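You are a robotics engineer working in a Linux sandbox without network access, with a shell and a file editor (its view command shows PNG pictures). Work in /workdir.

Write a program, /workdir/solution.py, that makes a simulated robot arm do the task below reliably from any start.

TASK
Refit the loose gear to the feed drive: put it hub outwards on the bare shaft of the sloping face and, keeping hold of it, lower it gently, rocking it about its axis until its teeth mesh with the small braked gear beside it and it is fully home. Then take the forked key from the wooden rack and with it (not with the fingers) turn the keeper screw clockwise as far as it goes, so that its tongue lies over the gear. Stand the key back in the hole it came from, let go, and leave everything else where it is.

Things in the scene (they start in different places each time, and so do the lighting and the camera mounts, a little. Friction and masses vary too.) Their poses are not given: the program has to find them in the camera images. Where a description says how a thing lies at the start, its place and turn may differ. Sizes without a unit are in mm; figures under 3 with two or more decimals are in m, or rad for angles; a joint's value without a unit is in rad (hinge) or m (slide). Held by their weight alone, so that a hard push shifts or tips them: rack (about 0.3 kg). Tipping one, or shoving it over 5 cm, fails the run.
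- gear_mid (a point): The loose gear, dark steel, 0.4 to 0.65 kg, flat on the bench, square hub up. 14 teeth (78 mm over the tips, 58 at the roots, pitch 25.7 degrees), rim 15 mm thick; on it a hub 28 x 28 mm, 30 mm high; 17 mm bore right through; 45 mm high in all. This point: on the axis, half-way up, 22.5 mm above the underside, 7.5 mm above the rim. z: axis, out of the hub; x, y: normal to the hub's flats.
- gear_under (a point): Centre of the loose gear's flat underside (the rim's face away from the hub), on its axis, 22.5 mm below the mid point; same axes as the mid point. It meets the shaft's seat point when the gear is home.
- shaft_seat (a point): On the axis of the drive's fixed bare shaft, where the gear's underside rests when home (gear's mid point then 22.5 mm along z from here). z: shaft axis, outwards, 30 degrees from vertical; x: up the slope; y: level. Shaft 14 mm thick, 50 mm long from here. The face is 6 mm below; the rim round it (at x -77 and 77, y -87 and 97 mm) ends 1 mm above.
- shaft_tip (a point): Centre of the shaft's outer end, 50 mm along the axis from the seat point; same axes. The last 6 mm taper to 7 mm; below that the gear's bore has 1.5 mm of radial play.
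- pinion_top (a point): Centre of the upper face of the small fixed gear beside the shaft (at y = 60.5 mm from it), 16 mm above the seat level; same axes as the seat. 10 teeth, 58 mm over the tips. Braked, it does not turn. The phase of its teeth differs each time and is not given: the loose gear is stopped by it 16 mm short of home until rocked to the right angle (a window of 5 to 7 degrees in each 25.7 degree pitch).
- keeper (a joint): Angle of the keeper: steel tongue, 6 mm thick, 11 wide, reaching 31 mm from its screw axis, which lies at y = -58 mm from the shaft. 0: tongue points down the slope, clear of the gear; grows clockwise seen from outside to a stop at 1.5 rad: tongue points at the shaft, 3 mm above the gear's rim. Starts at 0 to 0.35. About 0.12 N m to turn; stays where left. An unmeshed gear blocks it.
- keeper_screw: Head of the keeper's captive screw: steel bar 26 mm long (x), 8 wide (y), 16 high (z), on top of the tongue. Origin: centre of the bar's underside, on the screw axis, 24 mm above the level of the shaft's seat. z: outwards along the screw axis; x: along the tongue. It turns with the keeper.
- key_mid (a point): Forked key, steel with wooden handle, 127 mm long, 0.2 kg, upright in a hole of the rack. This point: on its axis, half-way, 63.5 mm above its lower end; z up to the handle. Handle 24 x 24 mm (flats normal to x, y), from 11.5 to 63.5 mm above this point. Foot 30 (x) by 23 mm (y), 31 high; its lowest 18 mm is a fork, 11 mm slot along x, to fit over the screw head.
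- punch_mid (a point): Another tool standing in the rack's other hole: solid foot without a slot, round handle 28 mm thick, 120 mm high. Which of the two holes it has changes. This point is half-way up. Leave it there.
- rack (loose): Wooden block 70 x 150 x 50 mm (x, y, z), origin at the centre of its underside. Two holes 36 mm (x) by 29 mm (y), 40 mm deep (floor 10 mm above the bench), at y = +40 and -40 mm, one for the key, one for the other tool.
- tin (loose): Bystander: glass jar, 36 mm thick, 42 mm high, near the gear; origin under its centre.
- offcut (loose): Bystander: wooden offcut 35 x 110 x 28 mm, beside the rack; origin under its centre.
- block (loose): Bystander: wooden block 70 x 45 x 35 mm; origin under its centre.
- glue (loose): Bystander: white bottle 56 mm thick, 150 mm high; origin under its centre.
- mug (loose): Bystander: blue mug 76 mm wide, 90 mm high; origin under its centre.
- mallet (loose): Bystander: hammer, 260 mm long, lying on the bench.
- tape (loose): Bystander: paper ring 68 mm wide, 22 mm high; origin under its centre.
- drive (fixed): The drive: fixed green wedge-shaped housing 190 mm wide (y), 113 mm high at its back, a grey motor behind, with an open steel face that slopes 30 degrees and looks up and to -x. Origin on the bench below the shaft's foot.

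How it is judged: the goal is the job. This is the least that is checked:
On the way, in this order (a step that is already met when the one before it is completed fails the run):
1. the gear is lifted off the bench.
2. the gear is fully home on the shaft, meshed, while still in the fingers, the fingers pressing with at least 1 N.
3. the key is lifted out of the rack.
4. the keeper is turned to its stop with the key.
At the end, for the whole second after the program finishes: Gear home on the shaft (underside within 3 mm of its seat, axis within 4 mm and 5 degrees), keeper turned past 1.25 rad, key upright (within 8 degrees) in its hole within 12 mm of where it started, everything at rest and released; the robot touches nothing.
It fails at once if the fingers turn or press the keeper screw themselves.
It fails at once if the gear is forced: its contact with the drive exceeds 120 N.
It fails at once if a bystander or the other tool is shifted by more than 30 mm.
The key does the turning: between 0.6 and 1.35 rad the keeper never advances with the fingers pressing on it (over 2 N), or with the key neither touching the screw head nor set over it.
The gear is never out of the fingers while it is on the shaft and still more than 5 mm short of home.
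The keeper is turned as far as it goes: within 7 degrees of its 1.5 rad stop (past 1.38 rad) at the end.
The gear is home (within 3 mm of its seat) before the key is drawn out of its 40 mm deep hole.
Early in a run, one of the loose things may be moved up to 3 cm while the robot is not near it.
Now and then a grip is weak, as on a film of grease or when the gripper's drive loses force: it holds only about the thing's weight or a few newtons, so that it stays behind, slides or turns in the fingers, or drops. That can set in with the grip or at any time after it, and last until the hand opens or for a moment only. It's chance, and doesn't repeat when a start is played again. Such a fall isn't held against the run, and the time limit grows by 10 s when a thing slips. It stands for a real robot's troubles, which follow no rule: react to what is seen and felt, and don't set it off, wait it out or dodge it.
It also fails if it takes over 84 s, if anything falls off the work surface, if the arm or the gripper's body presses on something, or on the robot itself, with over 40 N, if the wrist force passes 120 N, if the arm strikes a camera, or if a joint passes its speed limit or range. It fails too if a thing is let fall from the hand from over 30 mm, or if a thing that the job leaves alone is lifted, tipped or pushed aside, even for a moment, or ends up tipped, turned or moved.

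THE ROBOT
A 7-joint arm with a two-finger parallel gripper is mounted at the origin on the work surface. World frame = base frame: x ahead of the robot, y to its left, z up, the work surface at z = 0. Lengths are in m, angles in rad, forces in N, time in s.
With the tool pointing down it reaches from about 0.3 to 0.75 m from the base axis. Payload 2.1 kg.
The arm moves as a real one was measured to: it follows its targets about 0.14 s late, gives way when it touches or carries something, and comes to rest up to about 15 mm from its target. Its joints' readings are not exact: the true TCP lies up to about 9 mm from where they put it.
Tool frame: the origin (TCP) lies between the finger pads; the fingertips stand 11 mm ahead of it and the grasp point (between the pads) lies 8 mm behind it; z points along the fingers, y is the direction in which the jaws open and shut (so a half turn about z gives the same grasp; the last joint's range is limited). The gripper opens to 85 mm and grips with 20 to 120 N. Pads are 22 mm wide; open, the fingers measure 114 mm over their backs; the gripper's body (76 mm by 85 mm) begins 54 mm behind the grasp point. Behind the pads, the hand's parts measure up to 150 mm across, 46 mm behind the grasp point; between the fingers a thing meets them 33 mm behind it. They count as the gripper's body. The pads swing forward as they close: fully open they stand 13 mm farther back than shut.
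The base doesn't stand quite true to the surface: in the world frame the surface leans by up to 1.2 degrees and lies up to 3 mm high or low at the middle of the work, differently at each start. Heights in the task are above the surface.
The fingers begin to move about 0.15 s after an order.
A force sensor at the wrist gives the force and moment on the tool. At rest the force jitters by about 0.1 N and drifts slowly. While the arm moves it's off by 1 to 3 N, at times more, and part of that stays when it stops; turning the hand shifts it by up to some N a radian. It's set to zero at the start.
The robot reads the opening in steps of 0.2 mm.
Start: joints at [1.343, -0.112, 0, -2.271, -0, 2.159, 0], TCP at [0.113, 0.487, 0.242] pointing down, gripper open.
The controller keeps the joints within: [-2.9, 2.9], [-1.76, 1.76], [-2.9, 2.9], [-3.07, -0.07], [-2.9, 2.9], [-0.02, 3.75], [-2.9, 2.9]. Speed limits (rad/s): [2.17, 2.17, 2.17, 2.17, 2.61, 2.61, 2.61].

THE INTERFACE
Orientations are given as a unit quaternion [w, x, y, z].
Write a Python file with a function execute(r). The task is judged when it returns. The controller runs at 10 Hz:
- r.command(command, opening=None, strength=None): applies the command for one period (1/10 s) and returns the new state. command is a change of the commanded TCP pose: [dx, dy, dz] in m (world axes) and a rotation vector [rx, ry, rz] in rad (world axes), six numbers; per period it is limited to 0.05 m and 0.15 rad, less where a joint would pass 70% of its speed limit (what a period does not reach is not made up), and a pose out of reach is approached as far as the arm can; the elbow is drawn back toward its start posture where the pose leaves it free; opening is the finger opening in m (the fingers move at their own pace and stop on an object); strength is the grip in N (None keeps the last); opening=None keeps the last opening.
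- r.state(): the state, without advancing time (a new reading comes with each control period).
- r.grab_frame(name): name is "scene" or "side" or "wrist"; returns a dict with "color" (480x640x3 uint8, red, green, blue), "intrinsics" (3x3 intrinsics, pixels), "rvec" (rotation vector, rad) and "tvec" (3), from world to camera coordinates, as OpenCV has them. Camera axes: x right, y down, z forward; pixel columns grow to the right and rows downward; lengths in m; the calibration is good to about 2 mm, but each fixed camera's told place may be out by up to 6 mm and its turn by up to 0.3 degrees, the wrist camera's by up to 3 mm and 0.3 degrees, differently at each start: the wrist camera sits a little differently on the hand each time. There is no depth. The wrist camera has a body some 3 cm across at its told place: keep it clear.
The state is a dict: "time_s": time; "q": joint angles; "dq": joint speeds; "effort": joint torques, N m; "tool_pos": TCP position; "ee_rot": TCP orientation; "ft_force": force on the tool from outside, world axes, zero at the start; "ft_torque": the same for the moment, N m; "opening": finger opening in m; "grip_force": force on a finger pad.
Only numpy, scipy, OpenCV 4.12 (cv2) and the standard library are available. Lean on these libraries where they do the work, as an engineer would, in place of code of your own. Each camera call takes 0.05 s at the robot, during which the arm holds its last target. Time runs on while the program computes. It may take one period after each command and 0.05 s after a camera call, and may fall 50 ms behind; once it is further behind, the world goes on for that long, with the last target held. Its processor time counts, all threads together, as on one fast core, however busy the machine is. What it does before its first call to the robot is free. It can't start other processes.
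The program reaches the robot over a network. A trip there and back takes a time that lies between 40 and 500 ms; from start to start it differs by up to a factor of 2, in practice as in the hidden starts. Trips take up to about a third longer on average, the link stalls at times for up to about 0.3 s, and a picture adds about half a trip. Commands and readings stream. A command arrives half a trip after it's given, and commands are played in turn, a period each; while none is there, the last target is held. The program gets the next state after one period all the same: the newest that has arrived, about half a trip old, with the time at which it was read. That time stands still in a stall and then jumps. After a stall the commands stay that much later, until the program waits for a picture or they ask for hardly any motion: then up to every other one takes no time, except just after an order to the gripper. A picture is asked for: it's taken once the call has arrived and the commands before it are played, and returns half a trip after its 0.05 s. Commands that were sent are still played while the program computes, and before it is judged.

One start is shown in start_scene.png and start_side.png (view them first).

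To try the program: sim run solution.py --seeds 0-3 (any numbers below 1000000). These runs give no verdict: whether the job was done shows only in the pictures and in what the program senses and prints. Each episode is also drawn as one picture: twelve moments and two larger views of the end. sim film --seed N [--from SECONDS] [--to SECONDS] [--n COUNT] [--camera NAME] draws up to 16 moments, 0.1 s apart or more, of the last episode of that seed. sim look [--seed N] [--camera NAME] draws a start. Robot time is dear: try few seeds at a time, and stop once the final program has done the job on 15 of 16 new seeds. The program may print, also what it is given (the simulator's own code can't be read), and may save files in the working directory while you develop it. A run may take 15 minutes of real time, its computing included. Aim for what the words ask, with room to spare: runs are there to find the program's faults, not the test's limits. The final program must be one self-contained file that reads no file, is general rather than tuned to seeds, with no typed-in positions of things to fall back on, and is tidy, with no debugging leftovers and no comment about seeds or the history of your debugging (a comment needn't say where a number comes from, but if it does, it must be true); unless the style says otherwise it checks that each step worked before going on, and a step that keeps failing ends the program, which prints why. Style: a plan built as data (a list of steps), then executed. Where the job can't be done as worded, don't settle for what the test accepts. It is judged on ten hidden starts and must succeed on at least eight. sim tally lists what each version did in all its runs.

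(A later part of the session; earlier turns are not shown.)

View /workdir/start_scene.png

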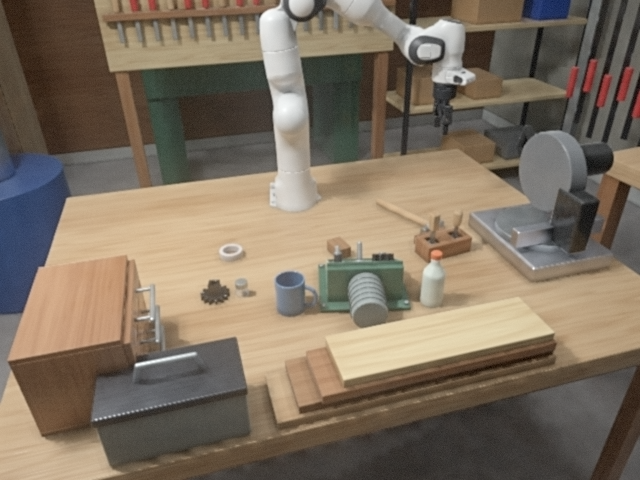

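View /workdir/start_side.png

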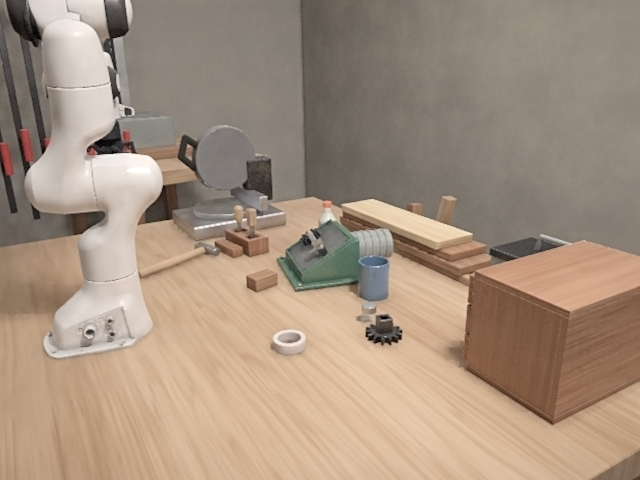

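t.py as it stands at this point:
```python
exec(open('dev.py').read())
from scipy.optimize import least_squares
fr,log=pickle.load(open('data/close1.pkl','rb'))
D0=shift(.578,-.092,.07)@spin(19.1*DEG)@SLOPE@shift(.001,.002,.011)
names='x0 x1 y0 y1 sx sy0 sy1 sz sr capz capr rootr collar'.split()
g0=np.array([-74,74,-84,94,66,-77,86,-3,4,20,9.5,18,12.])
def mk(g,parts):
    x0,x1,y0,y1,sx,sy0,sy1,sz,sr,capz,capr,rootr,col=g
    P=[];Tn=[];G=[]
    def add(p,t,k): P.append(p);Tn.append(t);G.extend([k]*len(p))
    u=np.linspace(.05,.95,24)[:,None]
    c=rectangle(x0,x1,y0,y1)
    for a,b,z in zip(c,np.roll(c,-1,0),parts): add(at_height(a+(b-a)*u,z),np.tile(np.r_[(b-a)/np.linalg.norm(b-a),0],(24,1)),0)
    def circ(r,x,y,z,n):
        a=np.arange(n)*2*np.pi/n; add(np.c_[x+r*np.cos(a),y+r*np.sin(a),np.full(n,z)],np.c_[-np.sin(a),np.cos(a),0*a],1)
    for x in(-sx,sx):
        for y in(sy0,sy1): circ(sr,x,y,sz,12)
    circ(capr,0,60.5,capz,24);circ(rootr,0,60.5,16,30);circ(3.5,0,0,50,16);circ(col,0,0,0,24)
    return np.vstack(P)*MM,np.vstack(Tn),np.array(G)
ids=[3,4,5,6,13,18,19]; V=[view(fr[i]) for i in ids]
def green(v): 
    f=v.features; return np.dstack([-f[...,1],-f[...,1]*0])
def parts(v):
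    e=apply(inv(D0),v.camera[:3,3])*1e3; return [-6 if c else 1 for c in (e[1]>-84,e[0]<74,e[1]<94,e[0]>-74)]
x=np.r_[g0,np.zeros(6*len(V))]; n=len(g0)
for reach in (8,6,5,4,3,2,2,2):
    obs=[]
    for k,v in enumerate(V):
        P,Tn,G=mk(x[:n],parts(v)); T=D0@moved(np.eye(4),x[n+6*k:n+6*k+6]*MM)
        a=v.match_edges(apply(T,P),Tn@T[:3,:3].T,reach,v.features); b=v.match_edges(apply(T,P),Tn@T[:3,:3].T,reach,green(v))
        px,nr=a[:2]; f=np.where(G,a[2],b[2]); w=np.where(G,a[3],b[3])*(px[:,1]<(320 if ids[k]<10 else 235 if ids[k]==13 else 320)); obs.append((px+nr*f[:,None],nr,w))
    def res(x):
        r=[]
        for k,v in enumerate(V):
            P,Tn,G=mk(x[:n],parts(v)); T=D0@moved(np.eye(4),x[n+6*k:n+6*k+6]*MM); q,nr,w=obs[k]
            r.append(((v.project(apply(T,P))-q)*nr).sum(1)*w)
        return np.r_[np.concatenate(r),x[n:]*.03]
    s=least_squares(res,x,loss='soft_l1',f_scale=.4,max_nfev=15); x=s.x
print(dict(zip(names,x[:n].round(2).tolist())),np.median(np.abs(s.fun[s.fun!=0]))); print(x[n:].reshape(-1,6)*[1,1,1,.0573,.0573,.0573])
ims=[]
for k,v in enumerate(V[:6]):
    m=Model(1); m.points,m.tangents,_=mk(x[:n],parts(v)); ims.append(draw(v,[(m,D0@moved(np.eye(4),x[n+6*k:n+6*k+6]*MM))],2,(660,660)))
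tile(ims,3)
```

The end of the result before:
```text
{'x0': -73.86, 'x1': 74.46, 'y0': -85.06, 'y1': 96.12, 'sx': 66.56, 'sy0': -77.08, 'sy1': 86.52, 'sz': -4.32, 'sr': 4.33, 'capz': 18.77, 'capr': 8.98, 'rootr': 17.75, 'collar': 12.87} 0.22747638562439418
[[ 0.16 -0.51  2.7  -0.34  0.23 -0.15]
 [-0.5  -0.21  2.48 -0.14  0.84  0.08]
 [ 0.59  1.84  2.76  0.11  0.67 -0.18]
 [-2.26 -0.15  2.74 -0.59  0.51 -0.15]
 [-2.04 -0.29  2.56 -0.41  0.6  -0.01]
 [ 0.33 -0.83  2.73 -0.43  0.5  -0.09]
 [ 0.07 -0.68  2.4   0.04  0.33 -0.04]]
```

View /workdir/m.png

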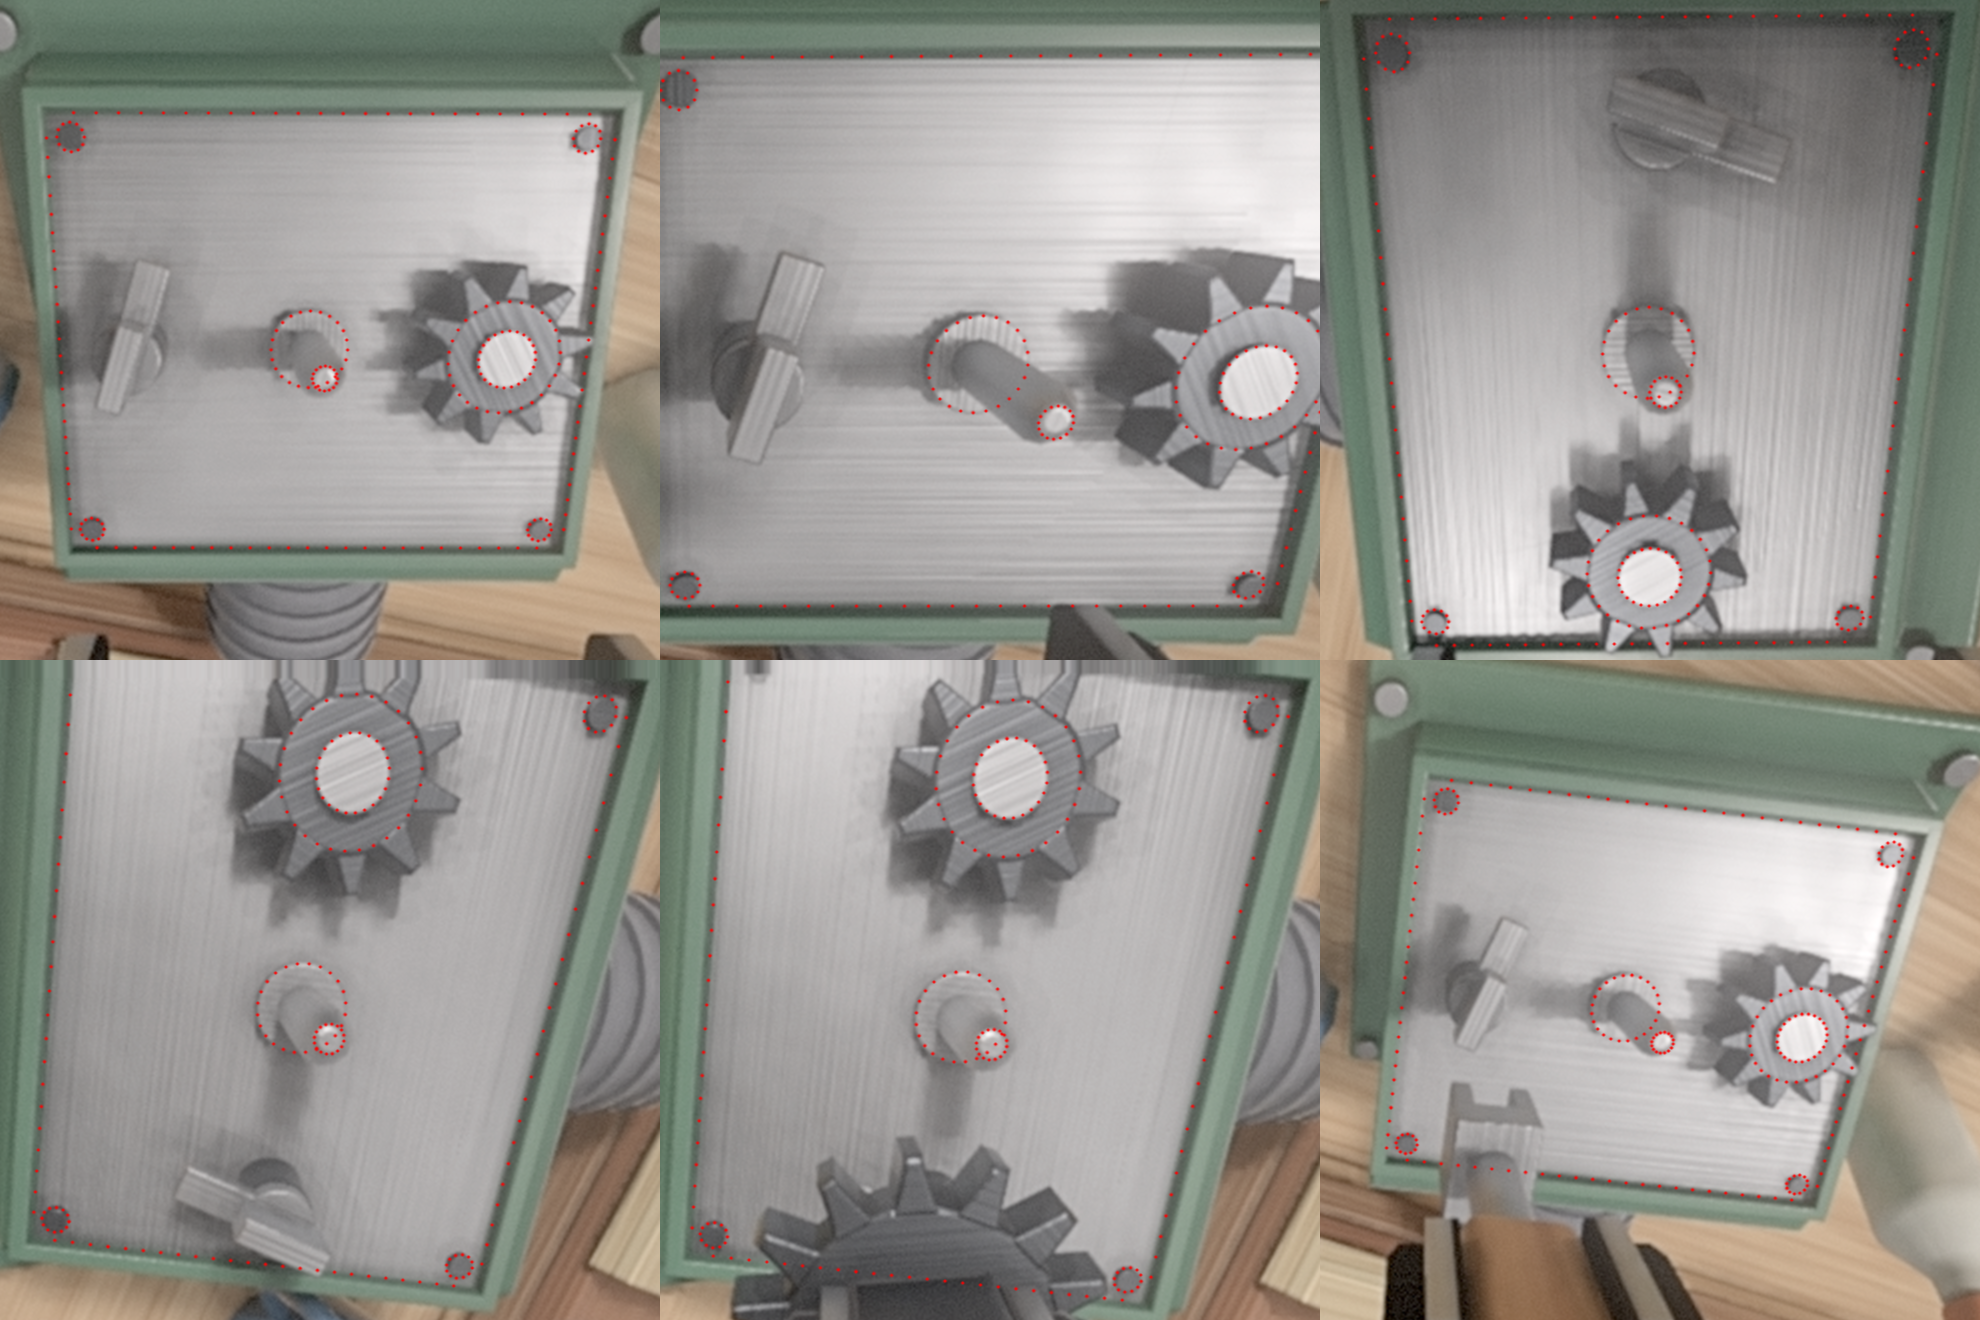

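```bash
cd /workdir; cat > src/c_parts.py <<'E'
# ---------------------------------------------------------------- the parts
# Sizes are those of the task; the ones it does not give were measured in close-up pictures.

GEAR_PITCH, PINION_PITCH = 2 * np.pi / 14, 2 * np.pi / 10
SEAT_HEIGHT = 81 * MM
PINION = shift(y=60.5 * MM)
SCREW = shift(y=-58 * MM, z=24 * MM)
KEEPER_STOP = 1.5
HOLES = (shift(y=-40 * MM, z=10 * MM), shift(y=40 * MM, z=10 * MM))


def add_teeth(model, count, root, tip, root_width, tip_width, z0, z1):
    tooth = np.array([(root, -root_width / 2), (tip, -tip_width / 2), (tip, tip_width / 2), (root, root_width / 2)])
    for k in range(count):
        outline = tooth @ rot((0, 0, 2 * np.pi * k / count))[:2, :2].T
        model.solid(outline, z0, z1)
        for z in (z0, z1):
            for a, b in zip(outline[:3], outline[1:]):
                model.line((*a, z), (*b, z), 0.7)
        for corner in outline[1:3]:
            model.line((*corner, z0), (*corner, z1), 2)


def gear_model():
    """Origin under the centre; a tooth points along x."""
    model = Model(3.5)
    add_teeth(model, 14, 29, 39, 7.0, 2.6, 0, 15)
    model.solid(circle(29), 0, 15)
    model.block(rectangle(-14, 14, -14, 14), 15, 45)
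    model.loop(circle(8.5, corners=16), 45, 0)
    return model


def gear_pattern():
    model = Model(5)
    add_teeth(model, 14, 29, 39, 7.0, 2.6, 0, 15)
    flanks = (model.points[:, 2] > 14 * MM)
    model.points, model.tangents = model.points[flanks], model.tangents[flanks]
    return model


def face_model():
    """The border between the drive's steel face and its green rim, in the seat's frame."""
    model = Model(6)
    model.loop(rectangle(-74.5, 74.5, -84.5, 94.5), -3)
    return model


def drive_model():
    model = Model(7)
    model.loop(rectangle(-74, 74, -84, 94), -6, 4)
    model.loop(rectangle(-74, 74, -84, 94), 1, 4)
    for x0, x1, y0, y1 in ((-80, -74, -90, 100), (74, 80, -90, 100), (-80, 80, -90, -84), (-80, 80, 94, 100)):
        model.solid(rectangle(x0, x1, y0, y1), -6, 1)
    for x, y in rectangle(-66.5, 66.5, -77, 86.5):
        model.loop(circle(4.3, x, y, 12), -4.3, 0)
    model.loop(circle(9, 0, 60.5, 24), 18.8, 0)
    model.loop(circle(17.8, 0, 60.5, 30), 16, 0)
    model.loop(circle(12.9, corners=24), 0, 0)
    model.loop(circle(3.5, corners=12), 50, 0)
    model.solid(circle(7, corners=12), 0, 46)
    model.solid(circle(26, 0, 60.5, 12), 0, 16)
    model.solid(circle(11, 0, -58, 12), -6, 40)
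    return model


def pinion_model():
    """The tops of the pinion's teeth, one of them along x."""
    model = Model(2.5)
    add_teeth(model, 10, 18.5, 29, 7.4, 2.2, 0, 16)
    tops = model.points[:, 2] > 15.9 * MM
    model.points, model.tangents, model.solids = model.points[tops], model.tangents[tops], []
    return model


def keeper_model():
    """Screw head and tongue, in the frame of the screw head."""
    model = Model(2.0)
    model.solid(rectangle(-13, 13, -4, 4), 0, 16)
    model.loop(rectangle(-13, 13, -4, 4), 16)
    for a, b in (((11, -5.5), (31, -5.5)), ((31, -5.5), (31, 5.5)), ((31, 5.5), (11, 5.5))):
        model.line((*a, 0), (*b, 0))
    return model


def rack_model(spacing=5, top_only=False):
    model = Model(spacing)
    body = rectangle(-35, 35, -75, 75)
    if top_only:
        model.loop(body, 50)
    else:
        model.block(body, 0, 50)
    for y in (-40, 40):
        model.loop(rectangle(-20.5, 20.5, y - 17, y + 17) if not top_only else rectangle(-18, 18, y - 14.5, y + 14.5), 50)
        if not top_only:
            model.solid(rectangle(-13, 13, y - 13, y + 13), 82, 135)
    return model


def key_model():
    """Origin at the centre of the fork's lower end."""
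    model = Model(2.5)
    model.solid(rectangle(-15, 15, -11.5, 11.5), 18, 31)
    model.loop(rectangle(-15, 15, -11.5, 11.5), 31)
    for side in (-1, 1):
        model.solid(rectangle(-15, 15, *sorted((5.5 * side, 11.5 * side))), 0, 18)
        model.line((-15, 11.5 * side, 0), (15, 11.5 * side, 0))
        for x in (-15, 15):
            model.line((x, 11.5 * side, 0), (x, 11.5 * side, 31))
            model.line((x, 5.5 * side, 0), (x, 5.5 * side, 18))
            model.line((x, 5.5 * side, 0), (x, 11.5 * side, 0))
            model.line((x, 0, 18), (x, 5.5 * side, 18), 0.5)
    model.solid(circle(6, corners=8), 31, 75)
    model.block(rectangle(-11.6, 11.6, -11.6, 11.6), 75.4, 126.6, 3)
    return model


def punch_model():
    """The rings of the other tool's round handle."""
    model = Model(4)
    model.loop(circle(10, corners=16), 120, 0)
    return model


GEAR, GEAR_PATTERN = gear_model(), gear_pattern()
FACE, DRIVE, PINION_TEETH, KEEPER = face_model(), drive_model(), pinion_model(), keeper_model()
RACK, RACK_PATTERN, KEY, PUNCH = rack_model(), rack_model(7, True), key_model(), punch_model()


E
cat > t.py <<'E'
exec(open('dev.py').read())
fr,log=pickle.load(open('data/close1.pkl','rb'))
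D0=shift(.578,-.092,.07)@spin(19.1*DEG)@SLOPE@shift(.001,.002,.011)
ims=[]
for i in (3,4,5,6,13,18):
    v=view(fr[i]); t=time.time(); f=v.fit(DRIVE,D0,[10,10,10,2,2,3],(8,6,4,3,2,2)); D=f.pose
    p=v.fit(PINION_TEETH,v.search(PINION_TEETH,around(D@PINION,turn=span(18,1.5)),1)[0],[.5,.5,.3,0,0,5],(2,2,2))
    k=v.fit(KEEPER,v.search(KEEPER,around(D@SCREW@spin(np.pi),turn=np.arange(-95,5,1.5)),1)[0],[1,1,.5,0,0,5],(3,2,2))
    print(i,show(inv(D0)@D),round(f.score,2),show(inv(D@PINION)@p.pose),round(p.score,2),show(inv(D@SCREW@spin(np.pi))@k.pose),round(k.score,2),time.time()-t)
    if i in (3,4,6): ims.append(draw(v,[(DRIVE,D),(PINION_TEETH,p.pose),(KEEPER,k.pose)],2.5,(660,660)))
for i in (7,8,9,11,13):
    v=view(fr[i]); t=time.time()
    if i<10:
        c=v.search_level(GEAR_PATTERN,.015,np.arange(5)*GEAR_PITCH/5,keep=1,cell=.0015)[0]@shift(z=-.015)
    else: c=v.hand@FLIP@shift(z=-.033)
    c=v.search(GEAR,around(c,span(4,1),span(4,1),turn=span(12,3)))[0]
    fs=[v.fit(GEAR,c@spin(k*GEAR_PITCH),[5,5,5,1,1,5]) for k in range(7)]; f=best_of(fs)
    print(i,show(f.pose),show(inv(v.hand@FLIP)@f.pose),np.array([x.score for x in fs]),time.time()-t)
    if i in (8,13): ims.append(draw(v,[(GEAR,f.pose)],3.5,(660,660),.6))
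for i in (1,2,14,15):
    v=view(fr[i]); t=time.time()
    cs=v.search_level(RACK_PATTERN,.05,np.arange(36)*np.pi/36)
    fs=[v.fit(RACK,c@shift(z=-.05),[8,8,5,1,1,5],(8,6,4,3,2,2)) for c in cs]; f=best_of(fs)
    ks=[v.fit(KEY,f.pose@h,[2,2,1,1,1,3]) for h in HOLES]
    print(i,show(f.pose),np.array([x.score for x in fs]),[(show(inv(f.pose)@k.pose),round(k.score,2)) for k in ks],time.time()-t)
    if i in (1,2,15): ims.append(draw(v,[(RACK,f.pose),(KEY,best_of(ks).pose)],2.4 if i<15 else 2,(660,660)))
for i in (17,18,19):
    v=view(fr[i]); f=v.fit(KEY,v.hand@FLIP@shift(z=-.096),[4,4,5,2,2,2],(8,6,4,3,2,2)); print(i,show(inv(v.hand@FLIP)@f.pose),f.score)
    if i==18: ims.append(draw(v,[(KEY,f.pose)],3,(660,660)))
tile(ims,3)
E
python3 t.py
```

View /workdir/m.png

```text
3 [ 0.11 -0.51  2.99 -0.09  0.46 -0.13] 0.69 [-0.11  0.07 -0.02 -0.    0.   -6.64] 0.79 [ -0.47   0.13  -0.02  -0.     0.   -16.53] 0.64 0.03538942337036133
4 [-0.55 -0.62  2.99 -0.07  0.79  0.16] 0.64 [-0.03  0.21  0.   -0.   -0.   -6.7 ] 0.74 [ -0.1   -0.18  -0.08   0.     0.   -16.01] 0.57 0.032421112060546875
5 [ 0.66  1.41  3.63 -0.16  0.1  -0.22] 0.67 [ 0.13  0.24 -0.   -0.    0.   -6.63] 0.83 [ -0.53   0.14  -0.08  -0.     0.   -17.23] 0.55 0.036921024322509766
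6 [-2.3  -0.23  2.74 -0.78  0.43 -0.25] 0.69 [ 0.13  0.25  0.03 -0.    0.   -6.67] 0.71 [ -0.09   0.42  -0.03  -0.     0.   -18.5 ] 0.71 0.03993535041809082
13 [-1.92 -0.29  1.98 -0.36  0.21 -0.15] 0.62 [ 0.13  0.27  0.03 -0.    0.   -6.72] 0.73 [-0.05  0.21  0.02 -0.    0.   -4.17] 0.28 0.04079699516296387
18 [ 0.81 -1.25  2.53  0.38  1.17  0.1 ] 0.69 [-0.67  0.26 -0.02 -0.   -0.   -6.58] 0.81 [  0.42  -0.44  -0.03   0.     0.   -18.48] 0.6 0.031983137130737305
7 [ 385.39 -390.28    3.58    0.04    0.19  140.1 ] [   2.6   -10.67 -193.35   -0.88   -1.56 -171.53] [0.6  0.63 0.62 0.6  0.62 0.7  0.61] 0.3550455570220947
8 [ 384.48 -389.98    4.96    0.26    0.51  140.33] [   3.34   -3.8   -81.73    1.03   -0.24 -171.55] [0.59 0.59 0.6  0.58 0.59 0.68 0.59] 0.1375882625579834
9 [ 384.5  -390.01    4.88    0.16    0.77  140.2 ] [   3.43   -5.38  -81.52    1.23   -1.03 -171.61] [0.58 0.59 0.6  0.58 0.6  0.69 0.6 ] 0.14975929260253906
11 [ 387.86 -388.64   -1.78   -0.39    0.44   28.45] [  4.95  -1.25 -34.15  -1.05  -0.06  76.7 ] [0.38 0.37 0.38 0.39 0.37 0.37 0.36] 0.12459278106689453
13 [ 546.91 -158.18  133.86   21.31  -18.87  -53.39] [  4.52  -0.6  -34.35  -0.72  -0.22  10.11] [0.36 0.32 0.33 0.34 0.31 0.33 0.34] 0.11849474906921387
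1 [498.04 189.72   2.58  -0.23  -1.68  -0.76] [0.65 0.41 0.39] [(array([  1.4 , -39.82,   9.89,   0.92,  -0.48,  -0.02]), np.float64(0.45)), (array([ 0.23, 39.09,  9.68, -0.1 ,  0.92, -1.02]), np.float64(0.56))] 0.1332995891571045
2 [495.85 189.39   3.13  -0.03   0.46  -0.4 ] [0.63 0.23 0.26] [(array([  0.56, -40.14,   9.91,  -1.38,   0.09,   0.66]), np.float64(0.49)), (array([-0.06, 40.6 ,  9.32,  0.56,  0.31,  0.81]), np.float64(0.53))] 0.12200760841369629
14 [497.93 189.64   2.53  -0.36  -1.56  -0.86] [0.65 0.42 0.35] [(array([  0.64, -39.58,   9.86,   1.18,   0.33,   0.31]), np.float64(0.44)), (array([ 0.38, 39.67,  9.57,  0.27,  0.8 , -0.1 ]), np.float64(0.59))] 0.09851598739624023
15 [490.1  189.2    3.45  -0.36   0.06  -2.25] [0.42 0.26 0.31] [(array([ -0.02, -40.19,  10.15,  -0.41,   0.6 ,  -0.37]), np.float64(0.18)), (array([-0.62, 40.49,  9.69,  0.65,  0.64, -1.05]), np.float64(0.37))] 0.11312341690063477
17 [ -1.24  -0.7  -98.06  -0.44   0.35   0.75] 0.4233628724640708
18 [  1.42  -1.25 -95.27  -0.47  -1.49   0.01] 0.3466645969204092
19 [ -1.46  -0.95 -95.39  -0.25   0.06  -2.59] 0.3688396299136852
```

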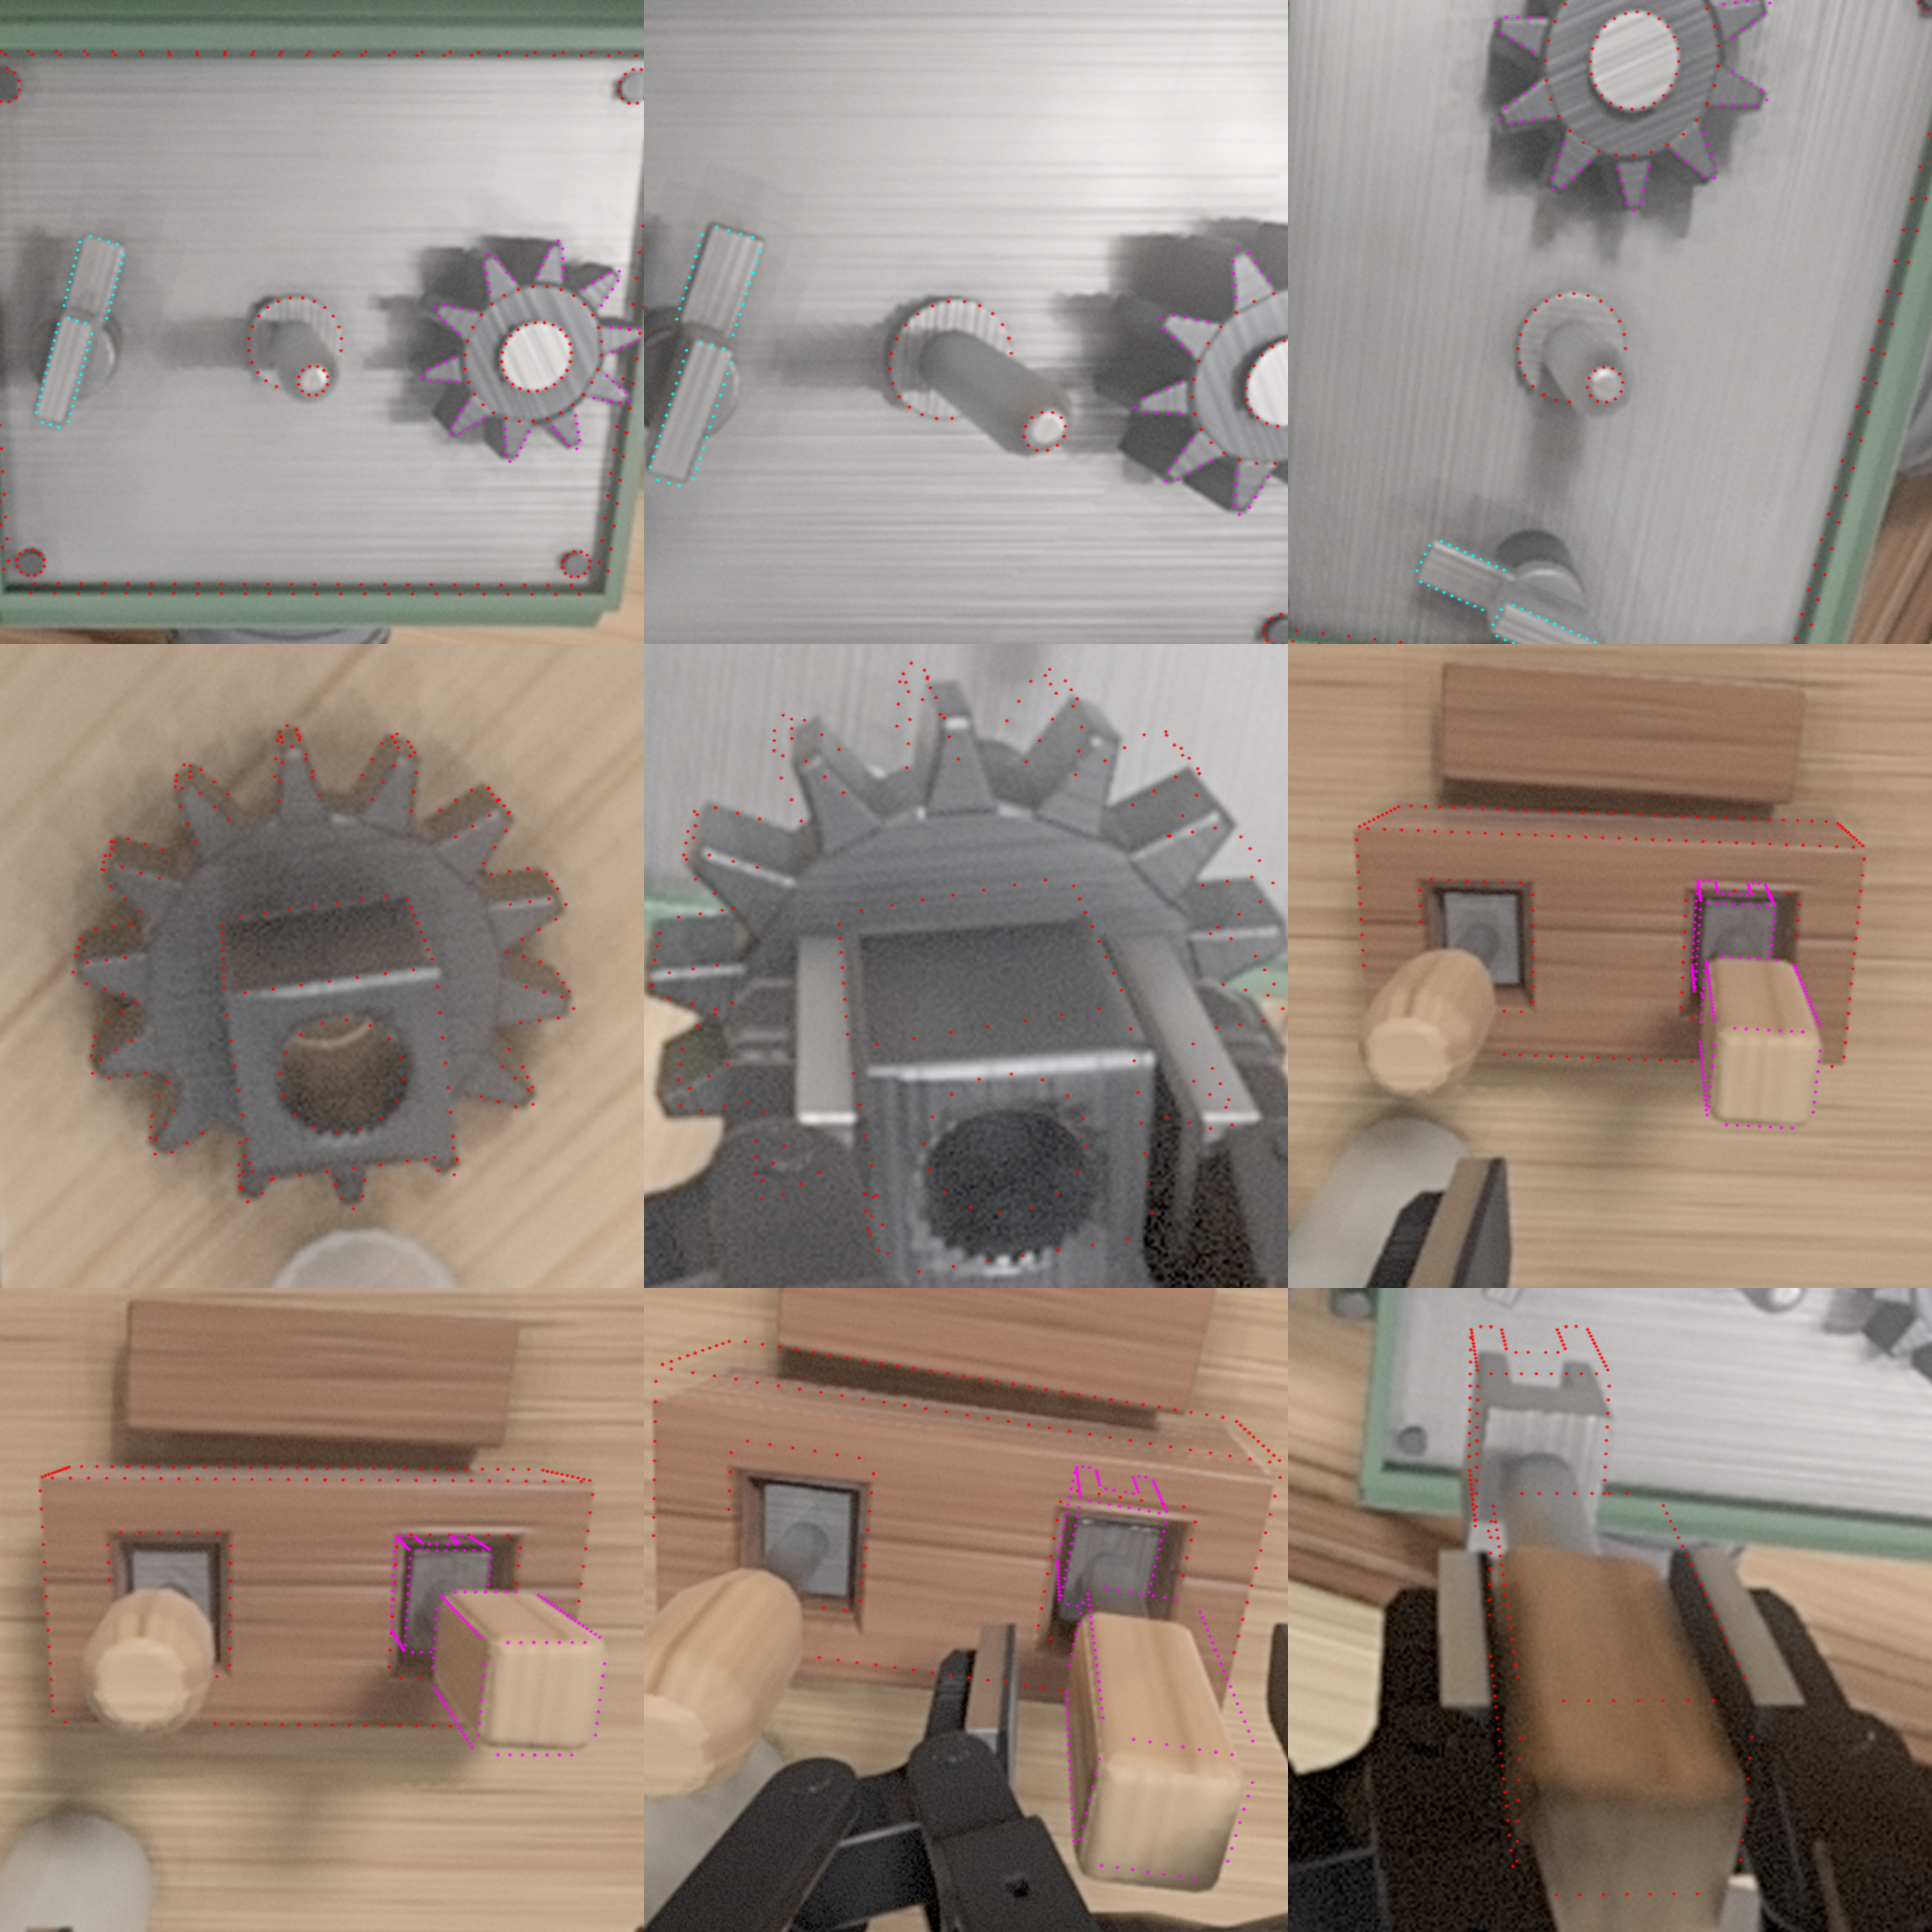

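```bash
cd /workdir; mkdir -p wl; for s in $(seq 100 139); do f=$(sim look --seed $s --camera wrist | awk '{print $2}'); mv $f wl/$s.png; done; cat > t.py <<'E'
exec(open('dev.py').read())
fr,log=pickle.load(open('data/close1.pkl','rb')); n,f,s=fr[0]
print(repr(inv(hand_of(s))@cam_of(f)))
ims=[]
for i in range(100,106):
    v=View(cv2.imread(f'wl/{i}.png')[...,::-1],f['intrinsics'],inv(hand_of(s))@cam_of(f),np.eye(4))
    m=Model(2)
    for a in (rectangle(-11,11,42.75,49.5),rectangle(-11,11,-49.5,-42.75)): m.block(a,-39.5,-2)
    im=draw(v,[(m,np.eye(4))],3,None,.55); ims.append(np.hstack([im[900:1400,540:840],im[900:1400,1420:1820]]))
tile(ims,2)
E
python3 t.py
```

View /workdir/m.png

```text
array([[-0.  ,  0.95,  0.32, -0.08],
       [-1.  , -0.  , -0.  ,  0.02],
       [ 0.  , -0.32,  0.95, -0.13],
       [ 0.  ,  0.  ,  0.  ,  1.  ]])
```

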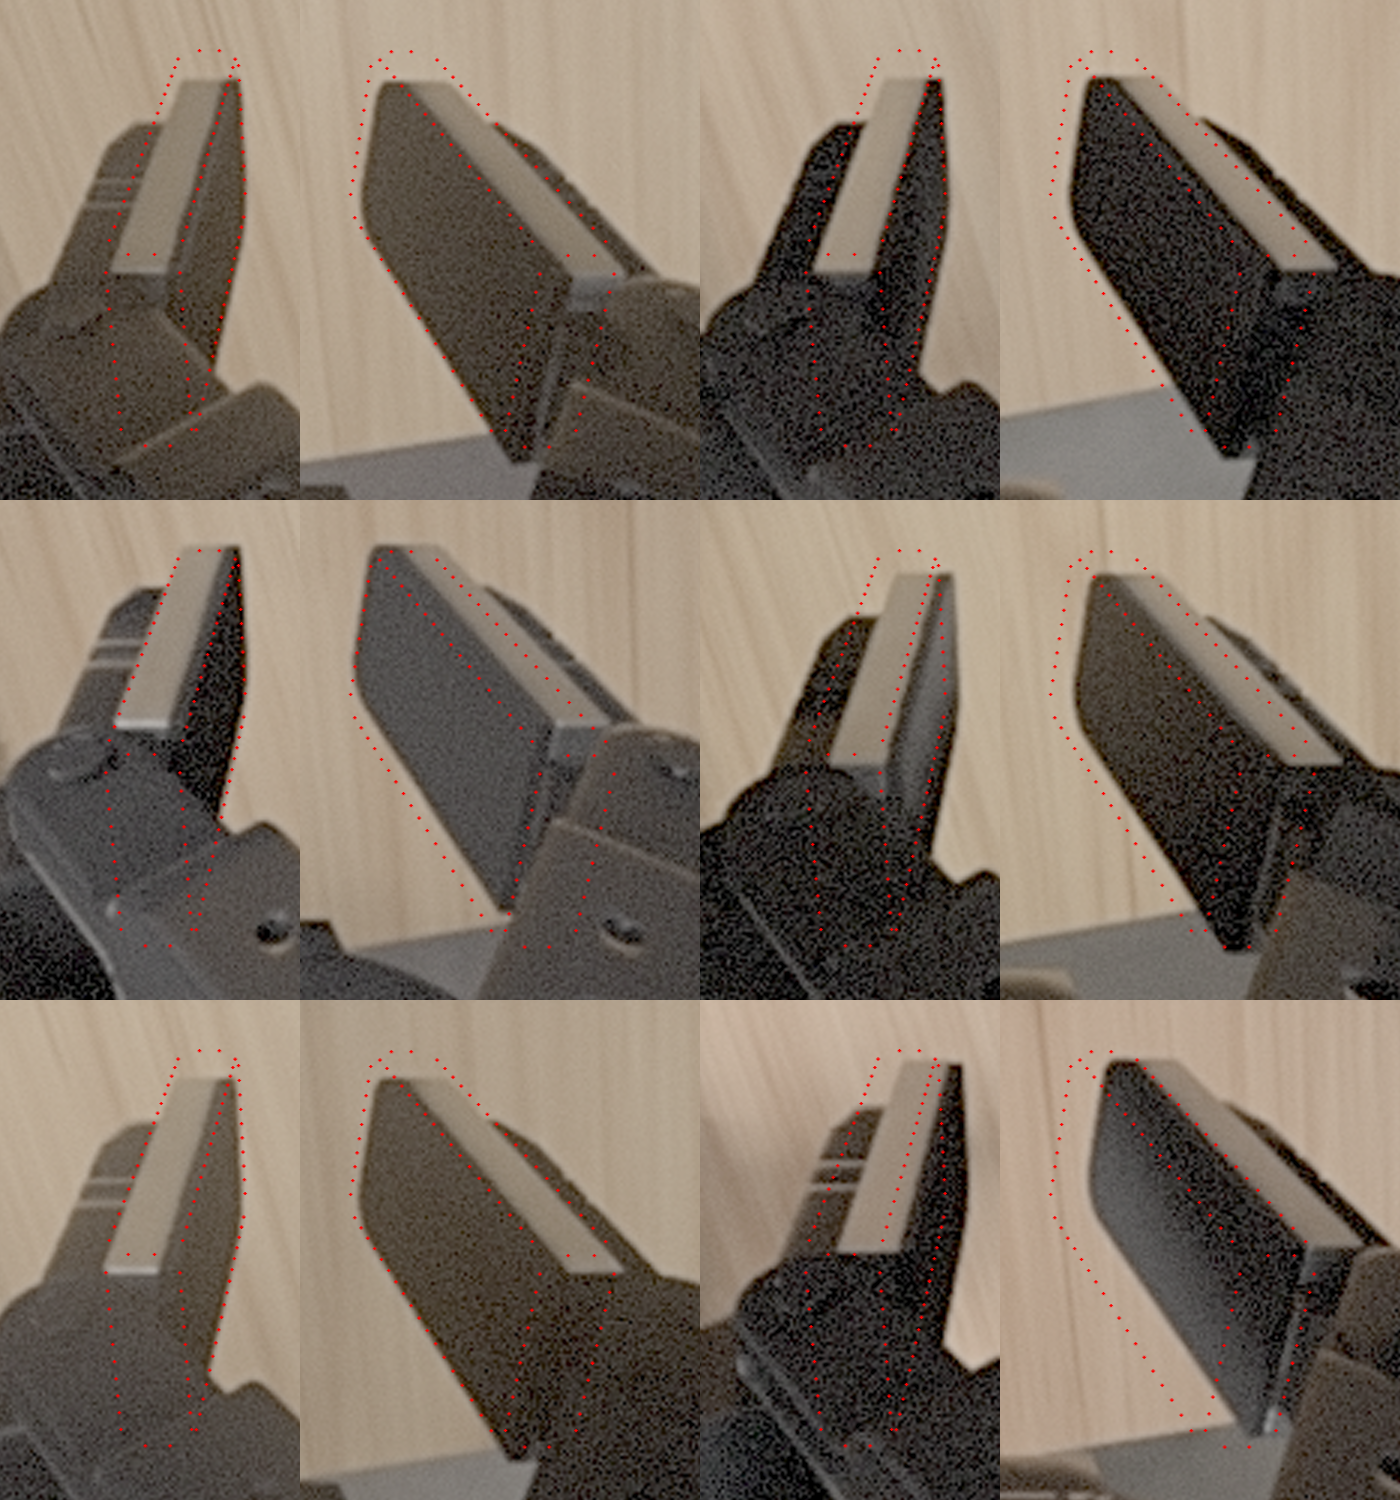

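```bash
cd /workdir; cat > t.py <<'E'
exec(open('dev.py').read())
from scipy.optimize import least_squares
fr,log=pickle.load(open('data/close1.pkl','rb')); n,f,s=fr[0]
V=[View(cv2.imread(f'wl/{i}.png')[...,::-1],f['intrinsics'],inv(hand_of(s))@cam_of(f),np.eye(4)) for i in range(100,140)]
def mk(g):
    a,b,c,z0,z1,x1=g; m=Model(1)
    def ln(p,q,n):
        m.spacing=(np.linalg.norm(np.subtract(p,q))-2)/n; m.line(p,q)
    for s in(-1,1):
        ln((-11,s*a,z0),(x1-2,s*a,z0),10); ln((x1,s*a,z0-3),(x1,s*a,-30),12); ln((-11,s*a,z0),(-11,s*c,z0),6)
        ln((-11,s*b,z0),(-11,s*b,z1),12); ln((-11,s*c,z0-10),(-11,s*c,z1+4),6); ln((-11,s*b,z1),(-11,s*c,z1),5)
    return m
g=np.array([42.75,44.3,50.3,-4,-40,11.])
Ts=[v.search(mk(g),around(np.eye(4),span(5,.7),span(5,.7),span(4,1)),1.5)[0][:3,3] for v in V]
x=np.r_[g,np.ravel(Ts)*1e3]
for reach in (5,4,3,2,2):
    m=mk(x[:6]); obs=[v.match_edges(m.points+t*MM,m.tangents,reach,v.features) for v,t in zip(V,x[6:].reshape(-1,3))]
    def res(x):
        m=mk(x[:6]); return np.r_[np.concatenate([(((v.project(m.points+t*MM)-o[0])*o[1]).sum(1)-o[2])*o[3] for v,t,o in zip(V,x[6:].reshape(-1,3),obs)]),x[6:]*.1]
    s=least_squares(res,x,loss='soft_l1',f_scale=.5,max_nfev=12); x=s.x
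t=x[6:].reshape(-1,3); print(x[:6],np.median(abs(s.fun)),t.mean(0),t.std(0),t.min(0),t.max(0)); print(t[:12])
E
python3 t.py
```

```text
[ 42.5   44.22  49.79  -5.34 -39.78   9.32] 0.4764479242656859 [-0.44 -0.71  0.11] [1.35 1.36 1.28] [-2.92 -3.33 -1.87] [2.44 3.   2.68]
[[ 1.43 -0.43 -0.87]
 [ 0.43 -1.05 -1.65]
 [-1.55 -0.24  2.14]
 [ 0.84 -2.03 -0.29]
 [ 0.76  0.08 -1.44]
 [-1.27 -3.33 -0.77]
 [-0.84 -1.1  -1.25]
 [-0.58 -1.65  0.32]
 [ 1.87 -0.35  1.46]
 [-1.17 -3.33 -0.42]
 [ 1.15 -0.68 -1.87]
 [ 0.14 -1.36 -0.94]]
```

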